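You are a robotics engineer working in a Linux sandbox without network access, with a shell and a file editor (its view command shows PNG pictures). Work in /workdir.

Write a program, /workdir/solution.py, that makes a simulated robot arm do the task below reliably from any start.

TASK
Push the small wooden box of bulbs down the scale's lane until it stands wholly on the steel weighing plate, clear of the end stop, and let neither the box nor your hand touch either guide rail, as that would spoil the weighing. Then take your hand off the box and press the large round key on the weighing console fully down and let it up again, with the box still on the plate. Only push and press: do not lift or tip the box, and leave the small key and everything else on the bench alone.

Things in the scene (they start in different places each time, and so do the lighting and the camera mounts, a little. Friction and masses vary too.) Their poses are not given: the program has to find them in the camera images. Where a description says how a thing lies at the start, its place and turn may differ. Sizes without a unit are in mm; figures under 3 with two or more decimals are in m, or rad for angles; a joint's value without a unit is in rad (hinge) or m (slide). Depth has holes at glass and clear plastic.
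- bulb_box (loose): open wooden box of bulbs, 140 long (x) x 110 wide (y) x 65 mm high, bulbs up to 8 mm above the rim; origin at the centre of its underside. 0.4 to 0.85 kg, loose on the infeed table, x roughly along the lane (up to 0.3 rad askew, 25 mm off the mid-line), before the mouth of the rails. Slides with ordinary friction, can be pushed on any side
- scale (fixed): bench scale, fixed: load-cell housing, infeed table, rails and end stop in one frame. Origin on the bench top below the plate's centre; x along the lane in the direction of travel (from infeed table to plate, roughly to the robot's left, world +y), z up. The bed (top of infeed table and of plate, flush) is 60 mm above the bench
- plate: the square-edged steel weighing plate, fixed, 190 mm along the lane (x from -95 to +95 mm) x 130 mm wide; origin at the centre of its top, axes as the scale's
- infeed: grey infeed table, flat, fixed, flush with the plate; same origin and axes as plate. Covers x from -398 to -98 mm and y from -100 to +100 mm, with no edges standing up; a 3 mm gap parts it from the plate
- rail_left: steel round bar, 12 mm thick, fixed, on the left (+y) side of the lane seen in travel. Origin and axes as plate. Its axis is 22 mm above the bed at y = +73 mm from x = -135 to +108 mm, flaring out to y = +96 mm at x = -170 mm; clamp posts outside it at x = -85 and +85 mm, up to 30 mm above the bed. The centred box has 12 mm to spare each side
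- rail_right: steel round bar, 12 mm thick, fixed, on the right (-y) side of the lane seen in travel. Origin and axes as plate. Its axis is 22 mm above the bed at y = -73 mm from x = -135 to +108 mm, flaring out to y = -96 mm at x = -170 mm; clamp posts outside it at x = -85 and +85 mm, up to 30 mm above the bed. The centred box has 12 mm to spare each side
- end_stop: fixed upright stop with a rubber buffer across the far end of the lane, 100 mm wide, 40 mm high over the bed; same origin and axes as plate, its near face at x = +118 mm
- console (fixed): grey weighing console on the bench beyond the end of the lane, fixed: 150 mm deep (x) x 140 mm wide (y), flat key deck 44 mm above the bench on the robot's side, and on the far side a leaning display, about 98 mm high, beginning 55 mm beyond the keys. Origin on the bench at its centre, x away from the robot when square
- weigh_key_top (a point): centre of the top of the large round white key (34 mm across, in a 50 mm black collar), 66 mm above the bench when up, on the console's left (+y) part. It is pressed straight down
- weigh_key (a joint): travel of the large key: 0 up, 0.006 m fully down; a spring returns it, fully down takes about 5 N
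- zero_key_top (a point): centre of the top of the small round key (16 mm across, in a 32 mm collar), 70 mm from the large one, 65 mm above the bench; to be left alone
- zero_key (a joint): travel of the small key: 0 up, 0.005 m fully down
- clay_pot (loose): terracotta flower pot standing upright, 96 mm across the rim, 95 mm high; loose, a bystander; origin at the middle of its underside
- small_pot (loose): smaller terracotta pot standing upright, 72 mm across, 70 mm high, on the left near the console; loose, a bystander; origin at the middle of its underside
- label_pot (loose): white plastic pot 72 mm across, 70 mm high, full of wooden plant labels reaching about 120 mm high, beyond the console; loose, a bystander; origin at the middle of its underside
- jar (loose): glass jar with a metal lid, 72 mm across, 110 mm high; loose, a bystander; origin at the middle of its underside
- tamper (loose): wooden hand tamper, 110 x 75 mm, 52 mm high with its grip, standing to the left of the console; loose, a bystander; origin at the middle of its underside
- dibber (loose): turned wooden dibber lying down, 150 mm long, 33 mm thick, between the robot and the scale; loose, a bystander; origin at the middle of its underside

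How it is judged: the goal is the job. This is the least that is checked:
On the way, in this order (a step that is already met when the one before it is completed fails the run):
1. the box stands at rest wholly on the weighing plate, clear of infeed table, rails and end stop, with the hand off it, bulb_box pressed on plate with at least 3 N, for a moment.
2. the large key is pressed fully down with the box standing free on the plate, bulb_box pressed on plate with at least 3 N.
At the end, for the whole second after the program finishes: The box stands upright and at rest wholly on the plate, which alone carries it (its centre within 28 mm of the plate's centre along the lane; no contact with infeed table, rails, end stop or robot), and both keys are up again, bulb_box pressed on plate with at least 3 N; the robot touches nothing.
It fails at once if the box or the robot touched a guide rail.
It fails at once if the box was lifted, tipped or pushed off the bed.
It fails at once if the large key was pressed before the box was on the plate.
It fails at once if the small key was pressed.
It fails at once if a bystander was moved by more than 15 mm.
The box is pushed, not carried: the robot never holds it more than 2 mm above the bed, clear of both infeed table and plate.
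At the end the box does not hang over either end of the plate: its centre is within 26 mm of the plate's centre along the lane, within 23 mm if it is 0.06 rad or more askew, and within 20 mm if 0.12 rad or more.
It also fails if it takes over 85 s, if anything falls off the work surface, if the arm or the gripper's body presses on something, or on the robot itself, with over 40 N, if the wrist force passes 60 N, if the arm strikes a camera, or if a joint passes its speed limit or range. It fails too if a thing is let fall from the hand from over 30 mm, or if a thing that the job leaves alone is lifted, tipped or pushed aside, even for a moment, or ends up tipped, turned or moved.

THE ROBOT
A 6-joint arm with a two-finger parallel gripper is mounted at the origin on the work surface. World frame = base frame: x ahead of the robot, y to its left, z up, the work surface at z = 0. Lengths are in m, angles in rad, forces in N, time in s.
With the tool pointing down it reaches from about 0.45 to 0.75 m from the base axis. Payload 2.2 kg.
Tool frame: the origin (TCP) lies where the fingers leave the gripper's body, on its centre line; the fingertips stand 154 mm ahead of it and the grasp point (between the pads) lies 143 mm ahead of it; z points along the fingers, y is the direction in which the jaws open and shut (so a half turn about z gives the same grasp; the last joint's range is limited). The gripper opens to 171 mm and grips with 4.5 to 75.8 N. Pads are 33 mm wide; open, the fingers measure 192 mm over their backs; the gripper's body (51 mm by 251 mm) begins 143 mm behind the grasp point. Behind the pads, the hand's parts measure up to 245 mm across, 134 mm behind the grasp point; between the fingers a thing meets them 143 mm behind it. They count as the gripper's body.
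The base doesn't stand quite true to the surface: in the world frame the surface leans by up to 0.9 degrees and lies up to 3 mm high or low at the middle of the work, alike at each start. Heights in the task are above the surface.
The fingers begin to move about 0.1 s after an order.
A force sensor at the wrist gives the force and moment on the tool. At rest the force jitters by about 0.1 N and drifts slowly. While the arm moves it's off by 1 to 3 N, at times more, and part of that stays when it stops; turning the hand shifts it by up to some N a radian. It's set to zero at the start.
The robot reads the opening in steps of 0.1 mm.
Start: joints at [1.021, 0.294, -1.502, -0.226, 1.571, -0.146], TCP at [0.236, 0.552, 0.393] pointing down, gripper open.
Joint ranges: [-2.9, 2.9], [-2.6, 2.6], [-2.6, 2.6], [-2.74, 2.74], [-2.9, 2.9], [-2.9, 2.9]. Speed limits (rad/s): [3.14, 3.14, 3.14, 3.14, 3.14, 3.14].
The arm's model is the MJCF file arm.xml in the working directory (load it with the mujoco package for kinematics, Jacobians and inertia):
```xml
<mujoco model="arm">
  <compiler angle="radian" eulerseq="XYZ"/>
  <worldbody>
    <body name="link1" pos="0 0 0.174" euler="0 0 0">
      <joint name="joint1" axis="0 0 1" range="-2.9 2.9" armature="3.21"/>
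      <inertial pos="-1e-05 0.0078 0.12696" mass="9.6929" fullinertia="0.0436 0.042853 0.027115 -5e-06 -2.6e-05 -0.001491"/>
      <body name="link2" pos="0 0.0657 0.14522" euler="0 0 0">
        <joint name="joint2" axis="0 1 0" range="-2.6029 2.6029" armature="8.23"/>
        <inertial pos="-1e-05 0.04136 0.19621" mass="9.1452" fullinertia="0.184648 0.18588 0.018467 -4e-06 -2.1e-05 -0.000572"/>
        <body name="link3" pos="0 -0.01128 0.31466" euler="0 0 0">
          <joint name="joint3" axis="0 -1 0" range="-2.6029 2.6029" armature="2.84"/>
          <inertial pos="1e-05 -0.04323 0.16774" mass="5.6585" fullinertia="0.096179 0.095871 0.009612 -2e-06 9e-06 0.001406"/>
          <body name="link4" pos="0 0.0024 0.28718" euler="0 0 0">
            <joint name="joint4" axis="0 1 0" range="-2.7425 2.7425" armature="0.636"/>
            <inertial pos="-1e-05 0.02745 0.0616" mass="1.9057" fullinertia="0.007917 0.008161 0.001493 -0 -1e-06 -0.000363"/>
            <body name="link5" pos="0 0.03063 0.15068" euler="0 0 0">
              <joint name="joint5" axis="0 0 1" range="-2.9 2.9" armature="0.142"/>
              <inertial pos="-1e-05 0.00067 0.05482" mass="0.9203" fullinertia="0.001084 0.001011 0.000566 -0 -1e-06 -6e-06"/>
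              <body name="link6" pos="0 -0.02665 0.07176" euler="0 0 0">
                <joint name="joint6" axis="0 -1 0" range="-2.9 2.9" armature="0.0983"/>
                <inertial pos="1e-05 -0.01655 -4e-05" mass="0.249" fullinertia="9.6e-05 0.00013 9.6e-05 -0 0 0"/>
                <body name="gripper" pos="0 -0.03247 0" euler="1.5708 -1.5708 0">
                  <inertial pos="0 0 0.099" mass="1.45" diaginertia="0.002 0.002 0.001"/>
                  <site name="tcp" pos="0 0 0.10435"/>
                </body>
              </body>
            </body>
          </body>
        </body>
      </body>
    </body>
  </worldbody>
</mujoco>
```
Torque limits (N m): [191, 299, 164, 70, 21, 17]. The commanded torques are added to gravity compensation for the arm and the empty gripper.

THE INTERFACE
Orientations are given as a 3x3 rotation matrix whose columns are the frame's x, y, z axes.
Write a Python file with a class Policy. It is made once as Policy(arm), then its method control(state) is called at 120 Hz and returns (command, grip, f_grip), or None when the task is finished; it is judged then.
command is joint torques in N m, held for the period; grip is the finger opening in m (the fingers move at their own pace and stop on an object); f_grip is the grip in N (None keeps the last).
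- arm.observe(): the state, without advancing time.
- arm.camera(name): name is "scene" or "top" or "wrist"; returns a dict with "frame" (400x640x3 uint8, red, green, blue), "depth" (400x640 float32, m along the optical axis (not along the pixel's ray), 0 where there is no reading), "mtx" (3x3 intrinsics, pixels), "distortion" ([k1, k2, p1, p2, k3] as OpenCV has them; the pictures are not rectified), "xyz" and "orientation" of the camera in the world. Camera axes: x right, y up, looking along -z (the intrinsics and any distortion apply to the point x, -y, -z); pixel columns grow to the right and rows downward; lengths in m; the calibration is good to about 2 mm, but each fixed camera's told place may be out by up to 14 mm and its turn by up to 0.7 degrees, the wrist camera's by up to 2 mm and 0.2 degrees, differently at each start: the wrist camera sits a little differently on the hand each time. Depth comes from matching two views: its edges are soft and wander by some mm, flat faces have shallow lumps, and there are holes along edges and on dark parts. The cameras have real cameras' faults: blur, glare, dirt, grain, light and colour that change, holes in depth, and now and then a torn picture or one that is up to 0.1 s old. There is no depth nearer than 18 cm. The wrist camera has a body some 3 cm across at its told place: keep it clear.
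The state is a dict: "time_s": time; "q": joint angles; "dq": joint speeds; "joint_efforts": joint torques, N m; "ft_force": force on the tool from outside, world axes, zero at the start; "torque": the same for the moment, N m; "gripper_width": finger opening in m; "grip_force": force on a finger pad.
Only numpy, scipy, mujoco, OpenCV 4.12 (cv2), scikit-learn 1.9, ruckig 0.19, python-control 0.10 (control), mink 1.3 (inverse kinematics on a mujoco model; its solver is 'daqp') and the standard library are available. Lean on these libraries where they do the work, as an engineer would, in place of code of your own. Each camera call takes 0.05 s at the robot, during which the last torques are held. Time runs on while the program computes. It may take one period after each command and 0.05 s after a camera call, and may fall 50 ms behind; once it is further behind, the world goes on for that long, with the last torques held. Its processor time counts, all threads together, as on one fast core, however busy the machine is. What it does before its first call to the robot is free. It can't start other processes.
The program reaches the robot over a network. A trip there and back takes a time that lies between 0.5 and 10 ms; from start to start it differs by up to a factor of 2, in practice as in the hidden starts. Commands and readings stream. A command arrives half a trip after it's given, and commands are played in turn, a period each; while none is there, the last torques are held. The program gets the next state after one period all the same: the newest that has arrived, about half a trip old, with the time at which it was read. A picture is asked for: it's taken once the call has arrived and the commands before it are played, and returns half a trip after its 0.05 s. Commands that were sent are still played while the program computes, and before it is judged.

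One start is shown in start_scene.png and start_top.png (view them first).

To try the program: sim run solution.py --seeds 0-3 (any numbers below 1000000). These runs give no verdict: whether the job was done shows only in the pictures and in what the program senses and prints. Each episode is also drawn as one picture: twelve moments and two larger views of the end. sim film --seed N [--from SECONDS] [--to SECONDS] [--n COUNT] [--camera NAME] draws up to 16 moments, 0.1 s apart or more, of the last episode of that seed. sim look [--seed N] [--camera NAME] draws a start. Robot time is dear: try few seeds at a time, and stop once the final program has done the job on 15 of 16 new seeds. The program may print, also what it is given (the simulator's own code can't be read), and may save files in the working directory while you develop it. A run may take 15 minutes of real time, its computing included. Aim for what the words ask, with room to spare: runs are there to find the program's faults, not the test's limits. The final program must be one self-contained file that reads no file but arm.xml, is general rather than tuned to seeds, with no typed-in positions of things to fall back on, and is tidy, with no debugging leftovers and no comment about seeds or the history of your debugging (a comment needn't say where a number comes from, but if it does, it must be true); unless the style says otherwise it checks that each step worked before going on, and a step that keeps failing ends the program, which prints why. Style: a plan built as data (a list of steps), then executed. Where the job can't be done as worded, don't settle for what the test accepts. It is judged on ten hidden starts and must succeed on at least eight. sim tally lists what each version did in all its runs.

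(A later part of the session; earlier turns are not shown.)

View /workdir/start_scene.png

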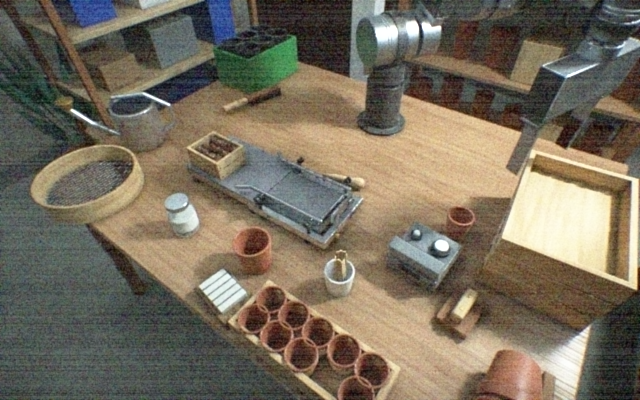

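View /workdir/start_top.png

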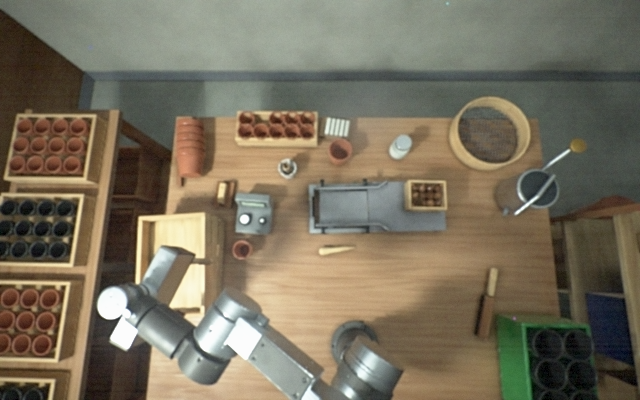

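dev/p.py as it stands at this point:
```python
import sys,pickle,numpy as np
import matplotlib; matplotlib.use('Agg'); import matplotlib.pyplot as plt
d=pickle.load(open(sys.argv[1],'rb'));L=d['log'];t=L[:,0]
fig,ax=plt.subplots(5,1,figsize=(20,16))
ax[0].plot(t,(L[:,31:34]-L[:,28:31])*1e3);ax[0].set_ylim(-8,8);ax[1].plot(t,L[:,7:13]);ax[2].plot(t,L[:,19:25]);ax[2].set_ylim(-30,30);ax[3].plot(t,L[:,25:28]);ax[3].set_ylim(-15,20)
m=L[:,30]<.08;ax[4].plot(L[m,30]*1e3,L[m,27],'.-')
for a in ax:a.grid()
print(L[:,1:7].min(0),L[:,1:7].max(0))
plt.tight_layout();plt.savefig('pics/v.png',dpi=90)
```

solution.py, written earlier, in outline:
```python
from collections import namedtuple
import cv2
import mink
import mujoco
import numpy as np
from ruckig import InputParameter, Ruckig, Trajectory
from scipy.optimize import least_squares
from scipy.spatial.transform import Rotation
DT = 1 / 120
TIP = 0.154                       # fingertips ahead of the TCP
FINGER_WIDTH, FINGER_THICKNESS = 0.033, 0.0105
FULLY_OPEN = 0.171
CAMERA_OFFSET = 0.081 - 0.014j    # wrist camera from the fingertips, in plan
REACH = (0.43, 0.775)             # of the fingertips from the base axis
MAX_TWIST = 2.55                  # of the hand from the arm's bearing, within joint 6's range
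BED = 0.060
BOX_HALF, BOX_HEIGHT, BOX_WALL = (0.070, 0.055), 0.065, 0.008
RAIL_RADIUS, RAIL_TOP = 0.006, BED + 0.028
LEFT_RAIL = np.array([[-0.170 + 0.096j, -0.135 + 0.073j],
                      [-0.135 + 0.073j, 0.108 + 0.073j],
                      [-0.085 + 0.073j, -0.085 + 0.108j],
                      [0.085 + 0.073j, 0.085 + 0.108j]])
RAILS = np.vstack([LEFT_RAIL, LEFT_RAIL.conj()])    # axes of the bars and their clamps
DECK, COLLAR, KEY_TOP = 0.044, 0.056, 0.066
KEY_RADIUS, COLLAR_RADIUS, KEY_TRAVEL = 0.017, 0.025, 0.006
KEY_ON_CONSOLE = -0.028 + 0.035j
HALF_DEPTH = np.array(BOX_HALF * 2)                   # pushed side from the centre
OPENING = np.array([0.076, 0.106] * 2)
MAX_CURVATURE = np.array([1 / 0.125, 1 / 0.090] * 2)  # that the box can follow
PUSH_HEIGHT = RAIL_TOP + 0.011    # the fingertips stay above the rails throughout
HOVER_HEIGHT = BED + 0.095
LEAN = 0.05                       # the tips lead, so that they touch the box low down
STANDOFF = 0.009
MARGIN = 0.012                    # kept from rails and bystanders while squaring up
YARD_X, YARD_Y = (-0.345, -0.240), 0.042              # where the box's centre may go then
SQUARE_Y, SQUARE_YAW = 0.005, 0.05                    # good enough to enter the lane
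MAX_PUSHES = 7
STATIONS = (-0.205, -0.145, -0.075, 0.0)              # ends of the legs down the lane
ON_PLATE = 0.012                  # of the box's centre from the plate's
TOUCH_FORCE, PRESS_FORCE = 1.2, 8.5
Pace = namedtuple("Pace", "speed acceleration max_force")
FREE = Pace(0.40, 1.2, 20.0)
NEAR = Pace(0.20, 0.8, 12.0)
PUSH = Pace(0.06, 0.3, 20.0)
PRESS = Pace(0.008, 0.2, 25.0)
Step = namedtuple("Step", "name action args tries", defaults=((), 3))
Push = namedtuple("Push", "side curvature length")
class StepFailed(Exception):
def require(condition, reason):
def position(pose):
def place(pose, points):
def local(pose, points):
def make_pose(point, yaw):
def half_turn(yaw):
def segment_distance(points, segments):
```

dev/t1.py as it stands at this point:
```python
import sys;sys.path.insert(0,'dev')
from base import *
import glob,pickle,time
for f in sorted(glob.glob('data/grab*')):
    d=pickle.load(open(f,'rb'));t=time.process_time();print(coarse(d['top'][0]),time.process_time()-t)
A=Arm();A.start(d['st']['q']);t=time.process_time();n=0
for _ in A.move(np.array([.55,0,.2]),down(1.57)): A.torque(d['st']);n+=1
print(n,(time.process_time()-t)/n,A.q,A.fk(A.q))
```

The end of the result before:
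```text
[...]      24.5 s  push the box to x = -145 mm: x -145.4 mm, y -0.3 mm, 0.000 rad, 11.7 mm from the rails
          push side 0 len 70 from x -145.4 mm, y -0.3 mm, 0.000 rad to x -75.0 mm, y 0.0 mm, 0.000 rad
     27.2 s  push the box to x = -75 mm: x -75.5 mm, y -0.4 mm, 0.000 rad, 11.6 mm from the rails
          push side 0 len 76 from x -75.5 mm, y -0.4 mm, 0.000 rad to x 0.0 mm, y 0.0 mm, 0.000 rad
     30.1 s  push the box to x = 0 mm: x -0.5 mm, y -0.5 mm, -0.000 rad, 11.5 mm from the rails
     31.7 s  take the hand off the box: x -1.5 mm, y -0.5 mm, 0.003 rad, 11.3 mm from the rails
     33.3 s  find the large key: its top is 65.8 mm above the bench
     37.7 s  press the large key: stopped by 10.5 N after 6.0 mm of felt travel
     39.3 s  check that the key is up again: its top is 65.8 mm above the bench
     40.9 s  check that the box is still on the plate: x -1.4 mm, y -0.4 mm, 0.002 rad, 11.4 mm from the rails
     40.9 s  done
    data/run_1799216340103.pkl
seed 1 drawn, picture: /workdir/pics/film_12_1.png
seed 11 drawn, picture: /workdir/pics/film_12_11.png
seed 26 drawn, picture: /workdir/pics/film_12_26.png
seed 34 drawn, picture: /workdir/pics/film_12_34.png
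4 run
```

```bash
cd /workdir; sim tally; sim film --seed 26 --from 24.5 --to 32 --n 8 --camera scene; sim film --seed 34 --from 6 --to 10.5 --n 12 --camera scene; python - <<'E'
import pickle,glob,numpy as np
for f in sorted(glob.glob('data/run*'))[2:]:
    d=pickle.load(open(f,'rb'));L=d['log'];t=L[:,0];g=np.nonzero(np.diff(t)>.03)[0]
    h=L[:,30]-L[:,28:30]@d['bench'][:2]-d['bench'][2]
    from solution import *
    p=local(d['lane'],L[:,28]+1j*L[:,29]);on=inside(p,(-.5,.12),.2)
    print('max gap %.2f drift mm %.2f'%(np.diff(t).max(),1e3*np.linalg.norm(L[g+1,28:31]-L[g,28:31],axis=1).max()),'min tip over bed %.1f'%(1e3*(h[on].min()-.06)),'q',L[:,1:7].min(0).round(2),L[:,1:7].max(0).round(2))
E
python dev/p.py data/run_1799216343937.pkl
```

View /workdir/pics/v.png

```text
version 1, dev/grab.py: 3 runs, on seeds 0-2; peak wrist force 3 N, highest fall 0 mm, largest shift of a thing to be left alone 0 mm
version 2, dev/views.py: 3 runs, on seeds 1-3; peak wrist force 3 N, highest fall 0 mm, largest shift of a thing to be left alone 0 mm
version 3, dev/logged.py: 2 runs, on seeds 2-3; peak wrist force 32 N, highest fall 0 mm, largest shift of a thing to be left alone 0 mm
version 4, dev/logged.py: 4 runs, on seeds 1,11,26,34; peak wrist force 14 N, highest fall 0 mm, largest shift of a thing to be left alone 0 mm
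The program as it stands hasn't run.
picture: /workdir/pics/part_0_26.png
picture: /workdir/pics/part_1_34.png
max gap 0.17 drift mm 0.32 min tip over bed 38.0 q [-0.69 -0.13 -2.11 -0.85  1.56 -2.33] [ 1.02  0.66 -1.34 -0.22  1.62 -0.15]
max gap 0.23 drift mm 0.58 min tip over bed 37.9 q [-0.68 -0.03 -2.03 -0.81  1.52 -2.4 ] [ 1.02  0.79 -1.1  -0.22  1.62 -0.15]
max gap 0.33 drift mm 0.47 min tip over bed 38.0 q [-0.82 -0.1  -2.12 -0.87  1.52 -2.4 ] [ 1.02  0.62 -1.41 -0.22  1.62 -0.15]
max gap 0.26 drift mm 0.43 min tip over bed 37.9 q [-0.95 -0.15 -2.25 -0.92  1.52 -2.26] [ 1.02  0.71 -1.42 -0.22  1.62 -0.15]
[-0.81772436 -0.10465524 -2.11536116 -0.86572751  1.52127944 -2.40450138] [ 1.0206919   0.62300205 -1.41316502 -0.21984183  1.62089088 -0.14627142]
```

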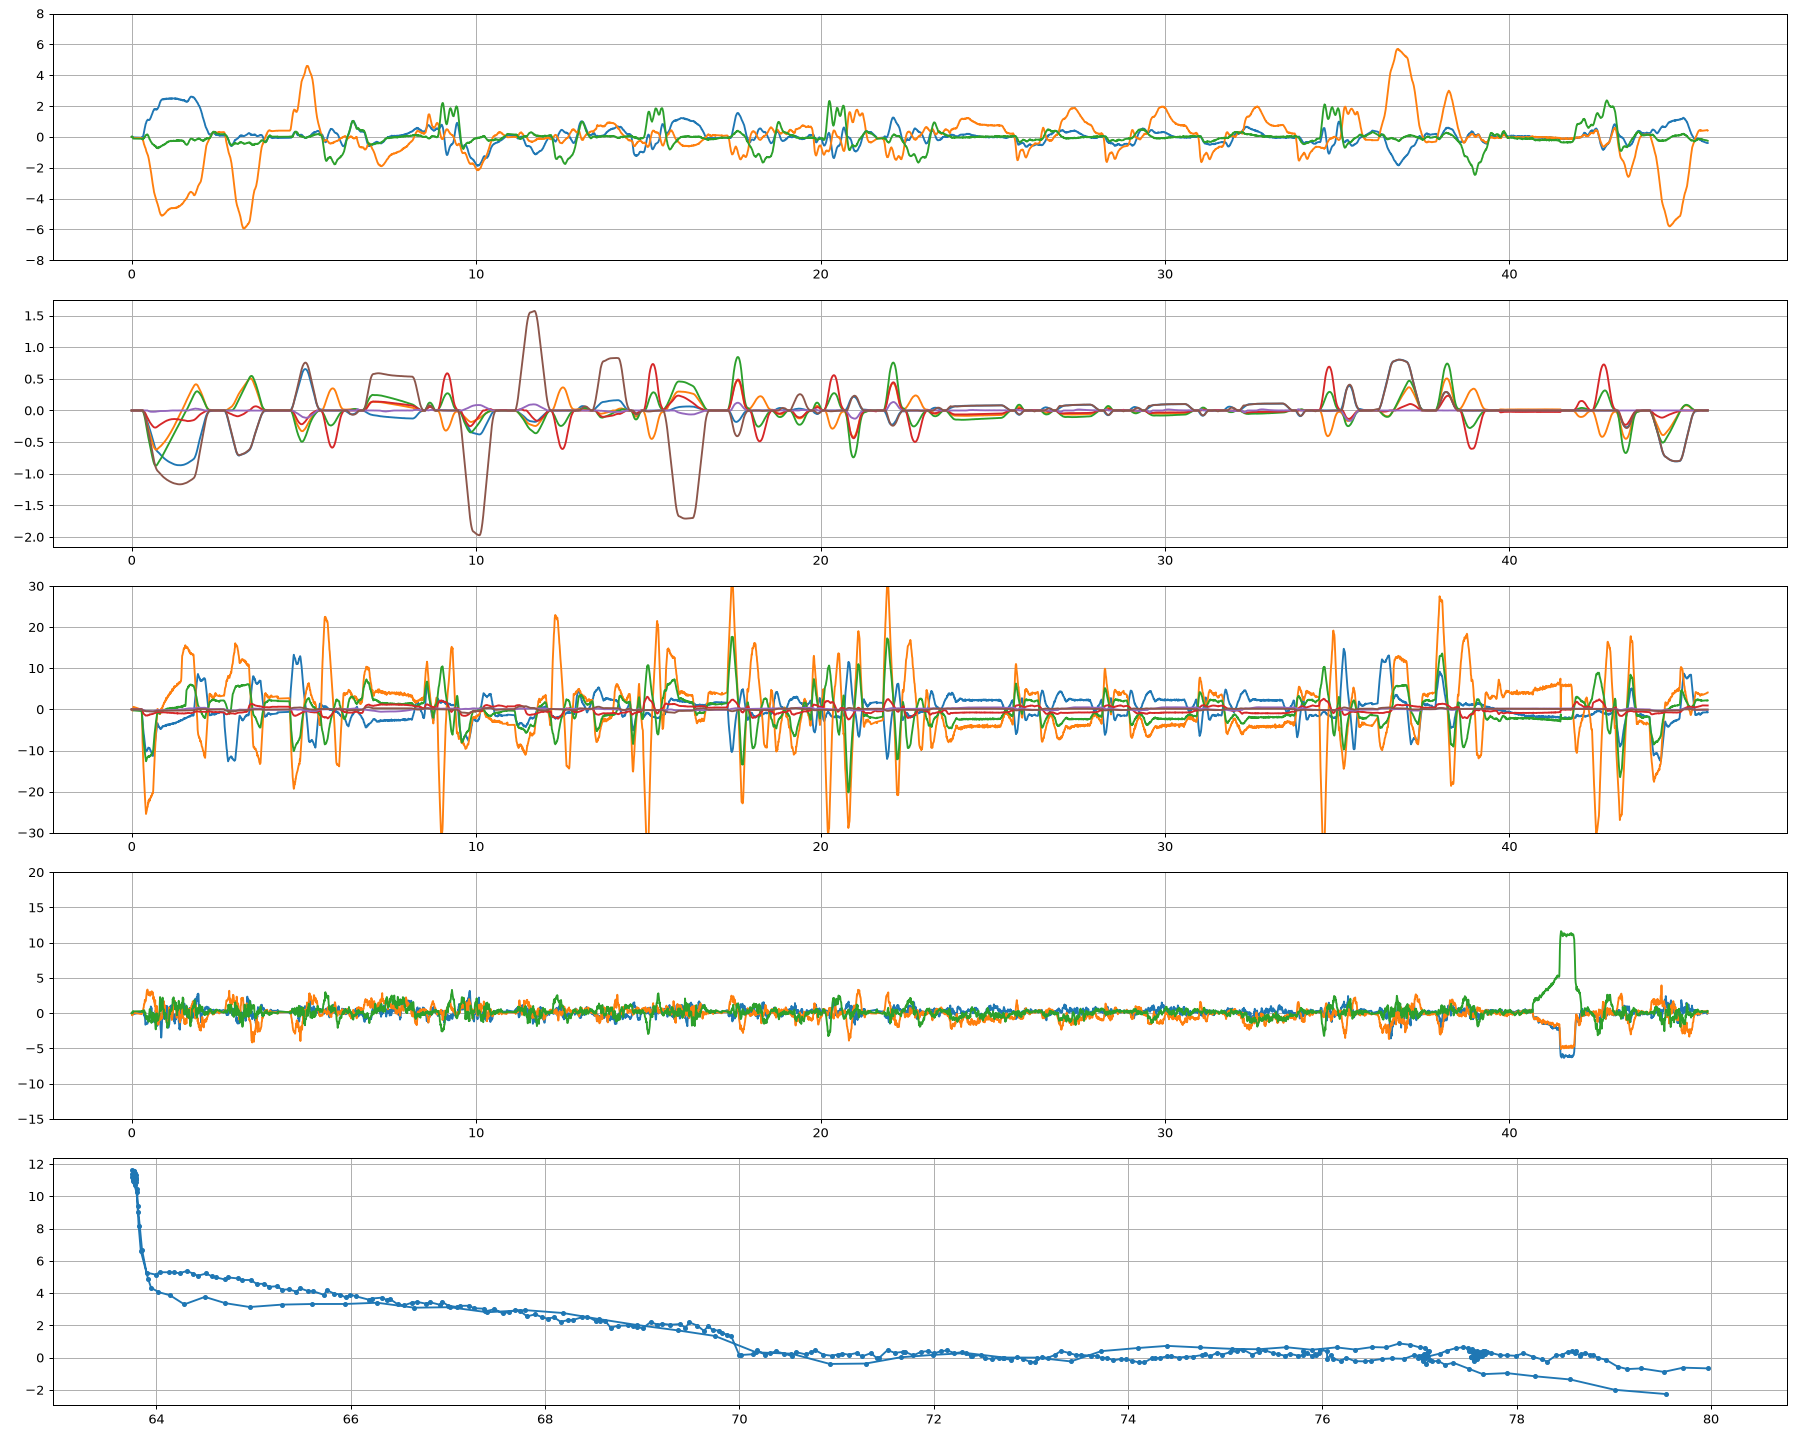

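View /workdir/pics/part_0_26.png

View /workdir/pics/part_1_34.png

```bash
cd /workdir; python - <<'E'
import pickle,glob,numpy as np
from solution import *
d=pickle.load(open('data/run_1799216333567.pkl','rb'));print(d['key'])
im=[p for p in d['pics'] if p[1]=='top'][0][2];C=point_cloud(im)
C=C[inside(position(C),(0.25,0.88),0.65)&(abs(C[:,2])<.17)];b=fit_bench(C,(.025,.012,.008,.006))
p,h=level(point_cloud(im),b);m=(p.real>.38)&(p.real<.45)&(p.imag>.5)&(p.imag<.7)&(h>.1)&(h<.25);print(np.percentile(h[m],[50,90,99]),np.percentile(p[m].imag,[1,5]))
g=pickle.load(open(sorted(glob.glob('data/grab*'))[0],'rb'));C=point_cloud(g['wrist'][0]);m=(C[:,2]>.16)&(C[:,2]<.21);print(np.percentile(C[m,2],[50,90]),np.percentile(C[m,1],[1,5]))
# tall things by the infeed end
m=(p.real>.3)&(p.real<.9)&(p.imag<-.3)&(p.imag>-.9)&(h>.14);print('tall, right side: nearest y',np.percentile(p[m].imag,[99,95]),'height',np.percentile(h[m],[50,99]), 'x',np.percentile(p[m].real,[5,95]))
E
cat solution.py | sed -n 1,75p
```

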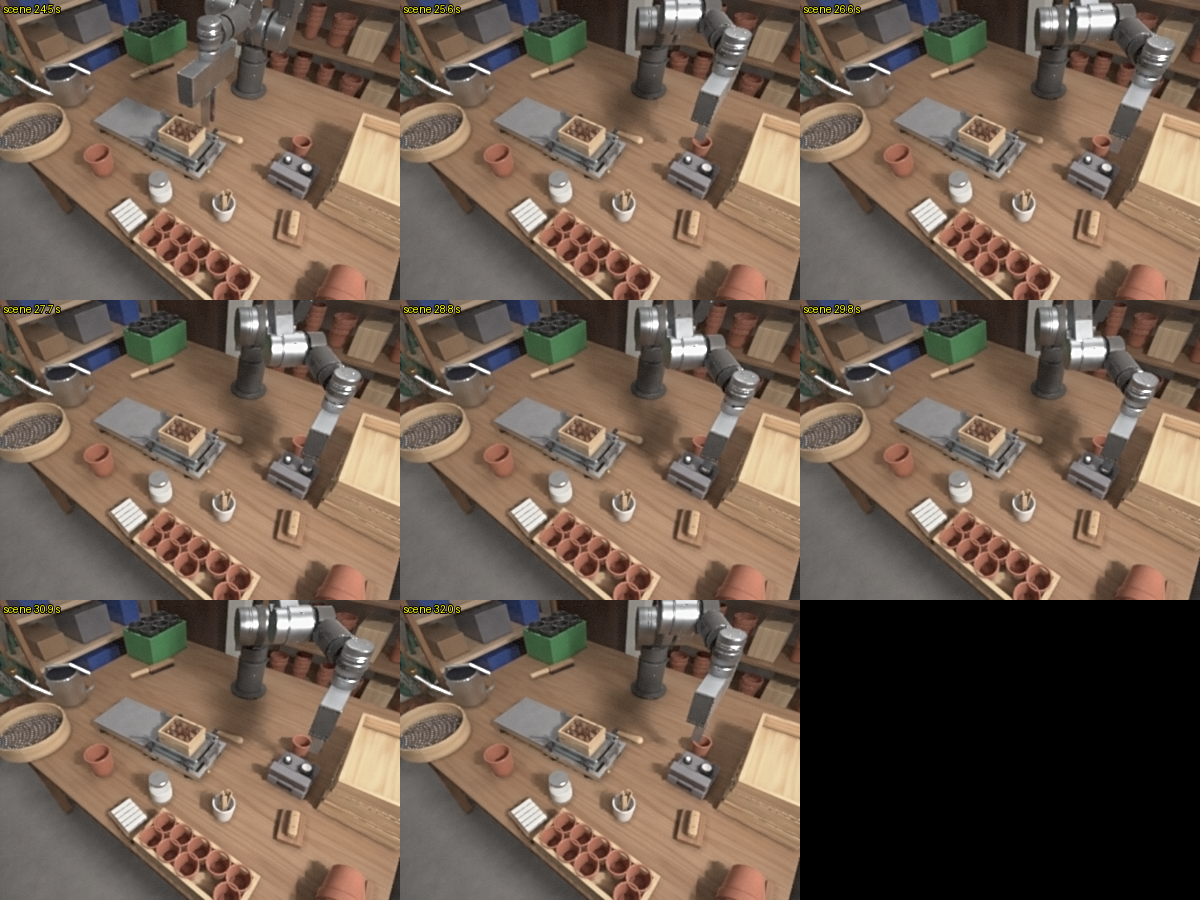

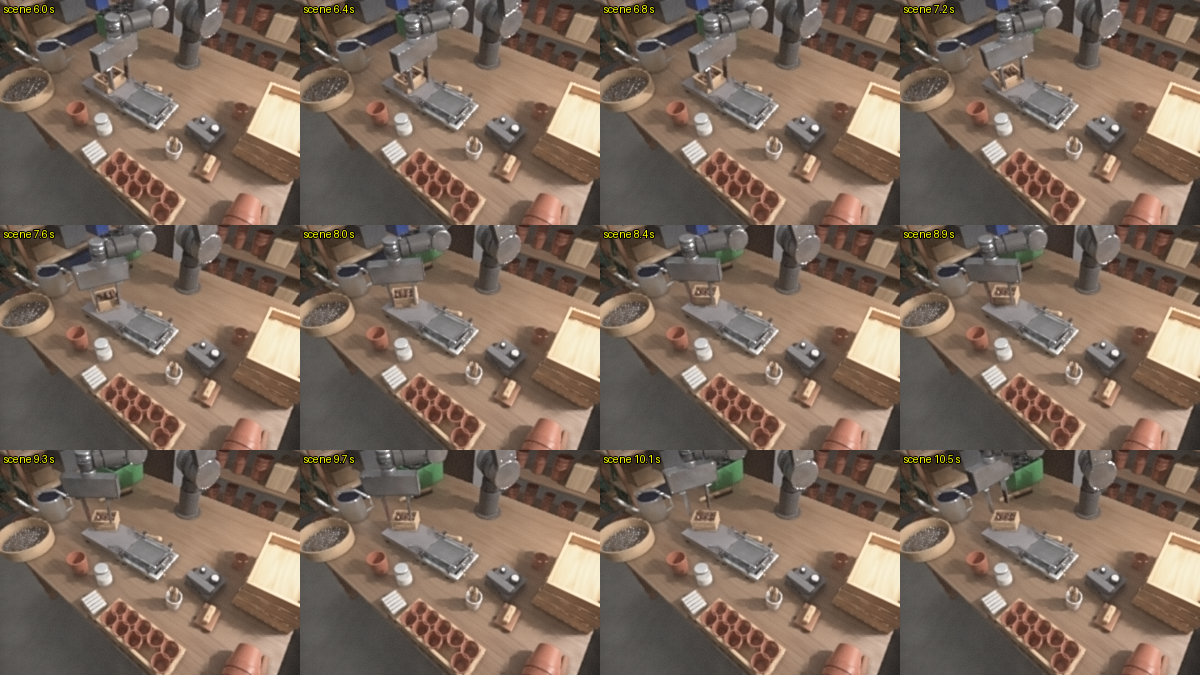

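```text
[0.38270775 0.45096226 0.06567163]
[0.13360647 0.17094494 0.18218883] [0.54661385 0.54894271]
[0.18356657 0.18578475] [0.52797575 0.53465615]
tall, right side: nearest y [-0.58238576 -0.58940554] height [0.1522471  0.19945949] x [0.51176483 0.72284695]
"""Push the box of bulbs onto the scale's plate, then press the large key.

The box is never gripped: the edges of the two parted fingers push on one side
of it at a time, and it follows them along gentle arcs.  It is first squared up
on the infeed table, then pushed down the lane in legs, with a look after each.

Lengths are in m and angles in rad.  A point in the plane is a complex number,
a pose is (x, y, yaw), and heights are above the bench.
"""
from collections import namedtuple

import cv2
import mink
import mujoco
import numpy as np
from ruckig import InputParameter, Ruckig, Trajectory
from scipy.optimize import least_squares
from scipy.spatial.transform import Rotation

DT = 1 / 120

# The hand.
TIP = 0.154                       # fingertips ahead of the TCP
FINGER_WIDTH, FINGER_THICKNESS = 0.033, 0.0105
FULLY_OPEN = 0.171
CAMERA_OFFSET = 0.081 - 0.014j    # wrist camera from the fingertips, in plan
REACH = (0.43, 0.775)             # of the fingertips from the base axis
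MAX_TWIST = 2.55                  # of the hand from the arm's bearing, within joint 6's range

# The things.  The lane's frame is the plate's.
BED = 0.060
BOX_HALF, BOX_HEIGHT, BOX_WALL = (0.070, 0.055), 0.065, 0.008
RAIL_RADIUS, RAIL_TOP = 0.006, BED + 0.028
LEFT_RAIL = np.array([[-0.170 + 0.096j, -0.135 + 0.073j],
                      [-0.135 + 0.073j, 0.108 + 0.073j],
                      [-0.085 + 0.073j, -0.085 + 0.108j],
                      [0.085 + 0.073j, 0.085 + 0.108j]])
RAILS = np.vstack([LEFT_RAIL, LEFT_RAIL.conj()])    # axes of the bars and their clamps
DECK, COLLAR, KEY_TOP = 0.044, 0.056, 0.066
KEY_RADIUS, COLLAR_RADIUS, KEY_TRAVEL = 0.017, 0.025, 0.006
KEY_ON_CONSOLE = -0.028 + 0.035j

# Pushing.  Push k goes along the box's x axis turned by k quarter turns.
HALF_DEPTH = np.array(BOX_HALF * 2)                   # pushed side from the centre
OPENING = np.array([0.076, 0.106] * 2)
MAX_CURVATURE = np.array([1 / 0.125, 1 / 0.090] * 2)  # that the box can follow
PUSH_HEIGHT = RAIL_TOP + 0.011    # the fingertips stay above the rails throughout
HOVER_HEIGHT = BED + 0.095
LEAN = 0.05                       # the tips lead, so that they touch the box low down
STANDOFF = 0.009
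MARGIN = 0.012                    # kept from rails and bystanders while squaring up
YARD_X, YARD_Y = (-0.345, -0.240), 0.042              # where the box's centre may go then
SQUARE_Y, SQUARE_YAW = 0.005, 0.05                    # good enough to enter the lane
MAX_PUSHES = 7
STATIONS = (-0.205, -0.145, -0.075, 0.0)              # ends of the legs down the lane
ON_PLATE = 0.012                  # of the box's centre from the plate's
TOUCH_FORCE, PRESS_FORCE = 1.2, 8.5

Pace = namedtuple("Pace", "speed acceleration max_force")
FREE = Pace(0.40, 1.2, 20.0)
NEAR = Pace(0.20, 0.8, 12.0)
PUSH = Pace(0.06, 0.3, 20.0)
PRESS = Pace(0.008, 0.2, 25.0)

Step = namedtuple("Step", "name action args tries", defaults=((), 3))
Push = namedtuple("Push", "side curvature length")


class StepFailed(Exception):
    pass


def require(condition, reason):
    if not condition:
        raise StepFailed(reason)
```

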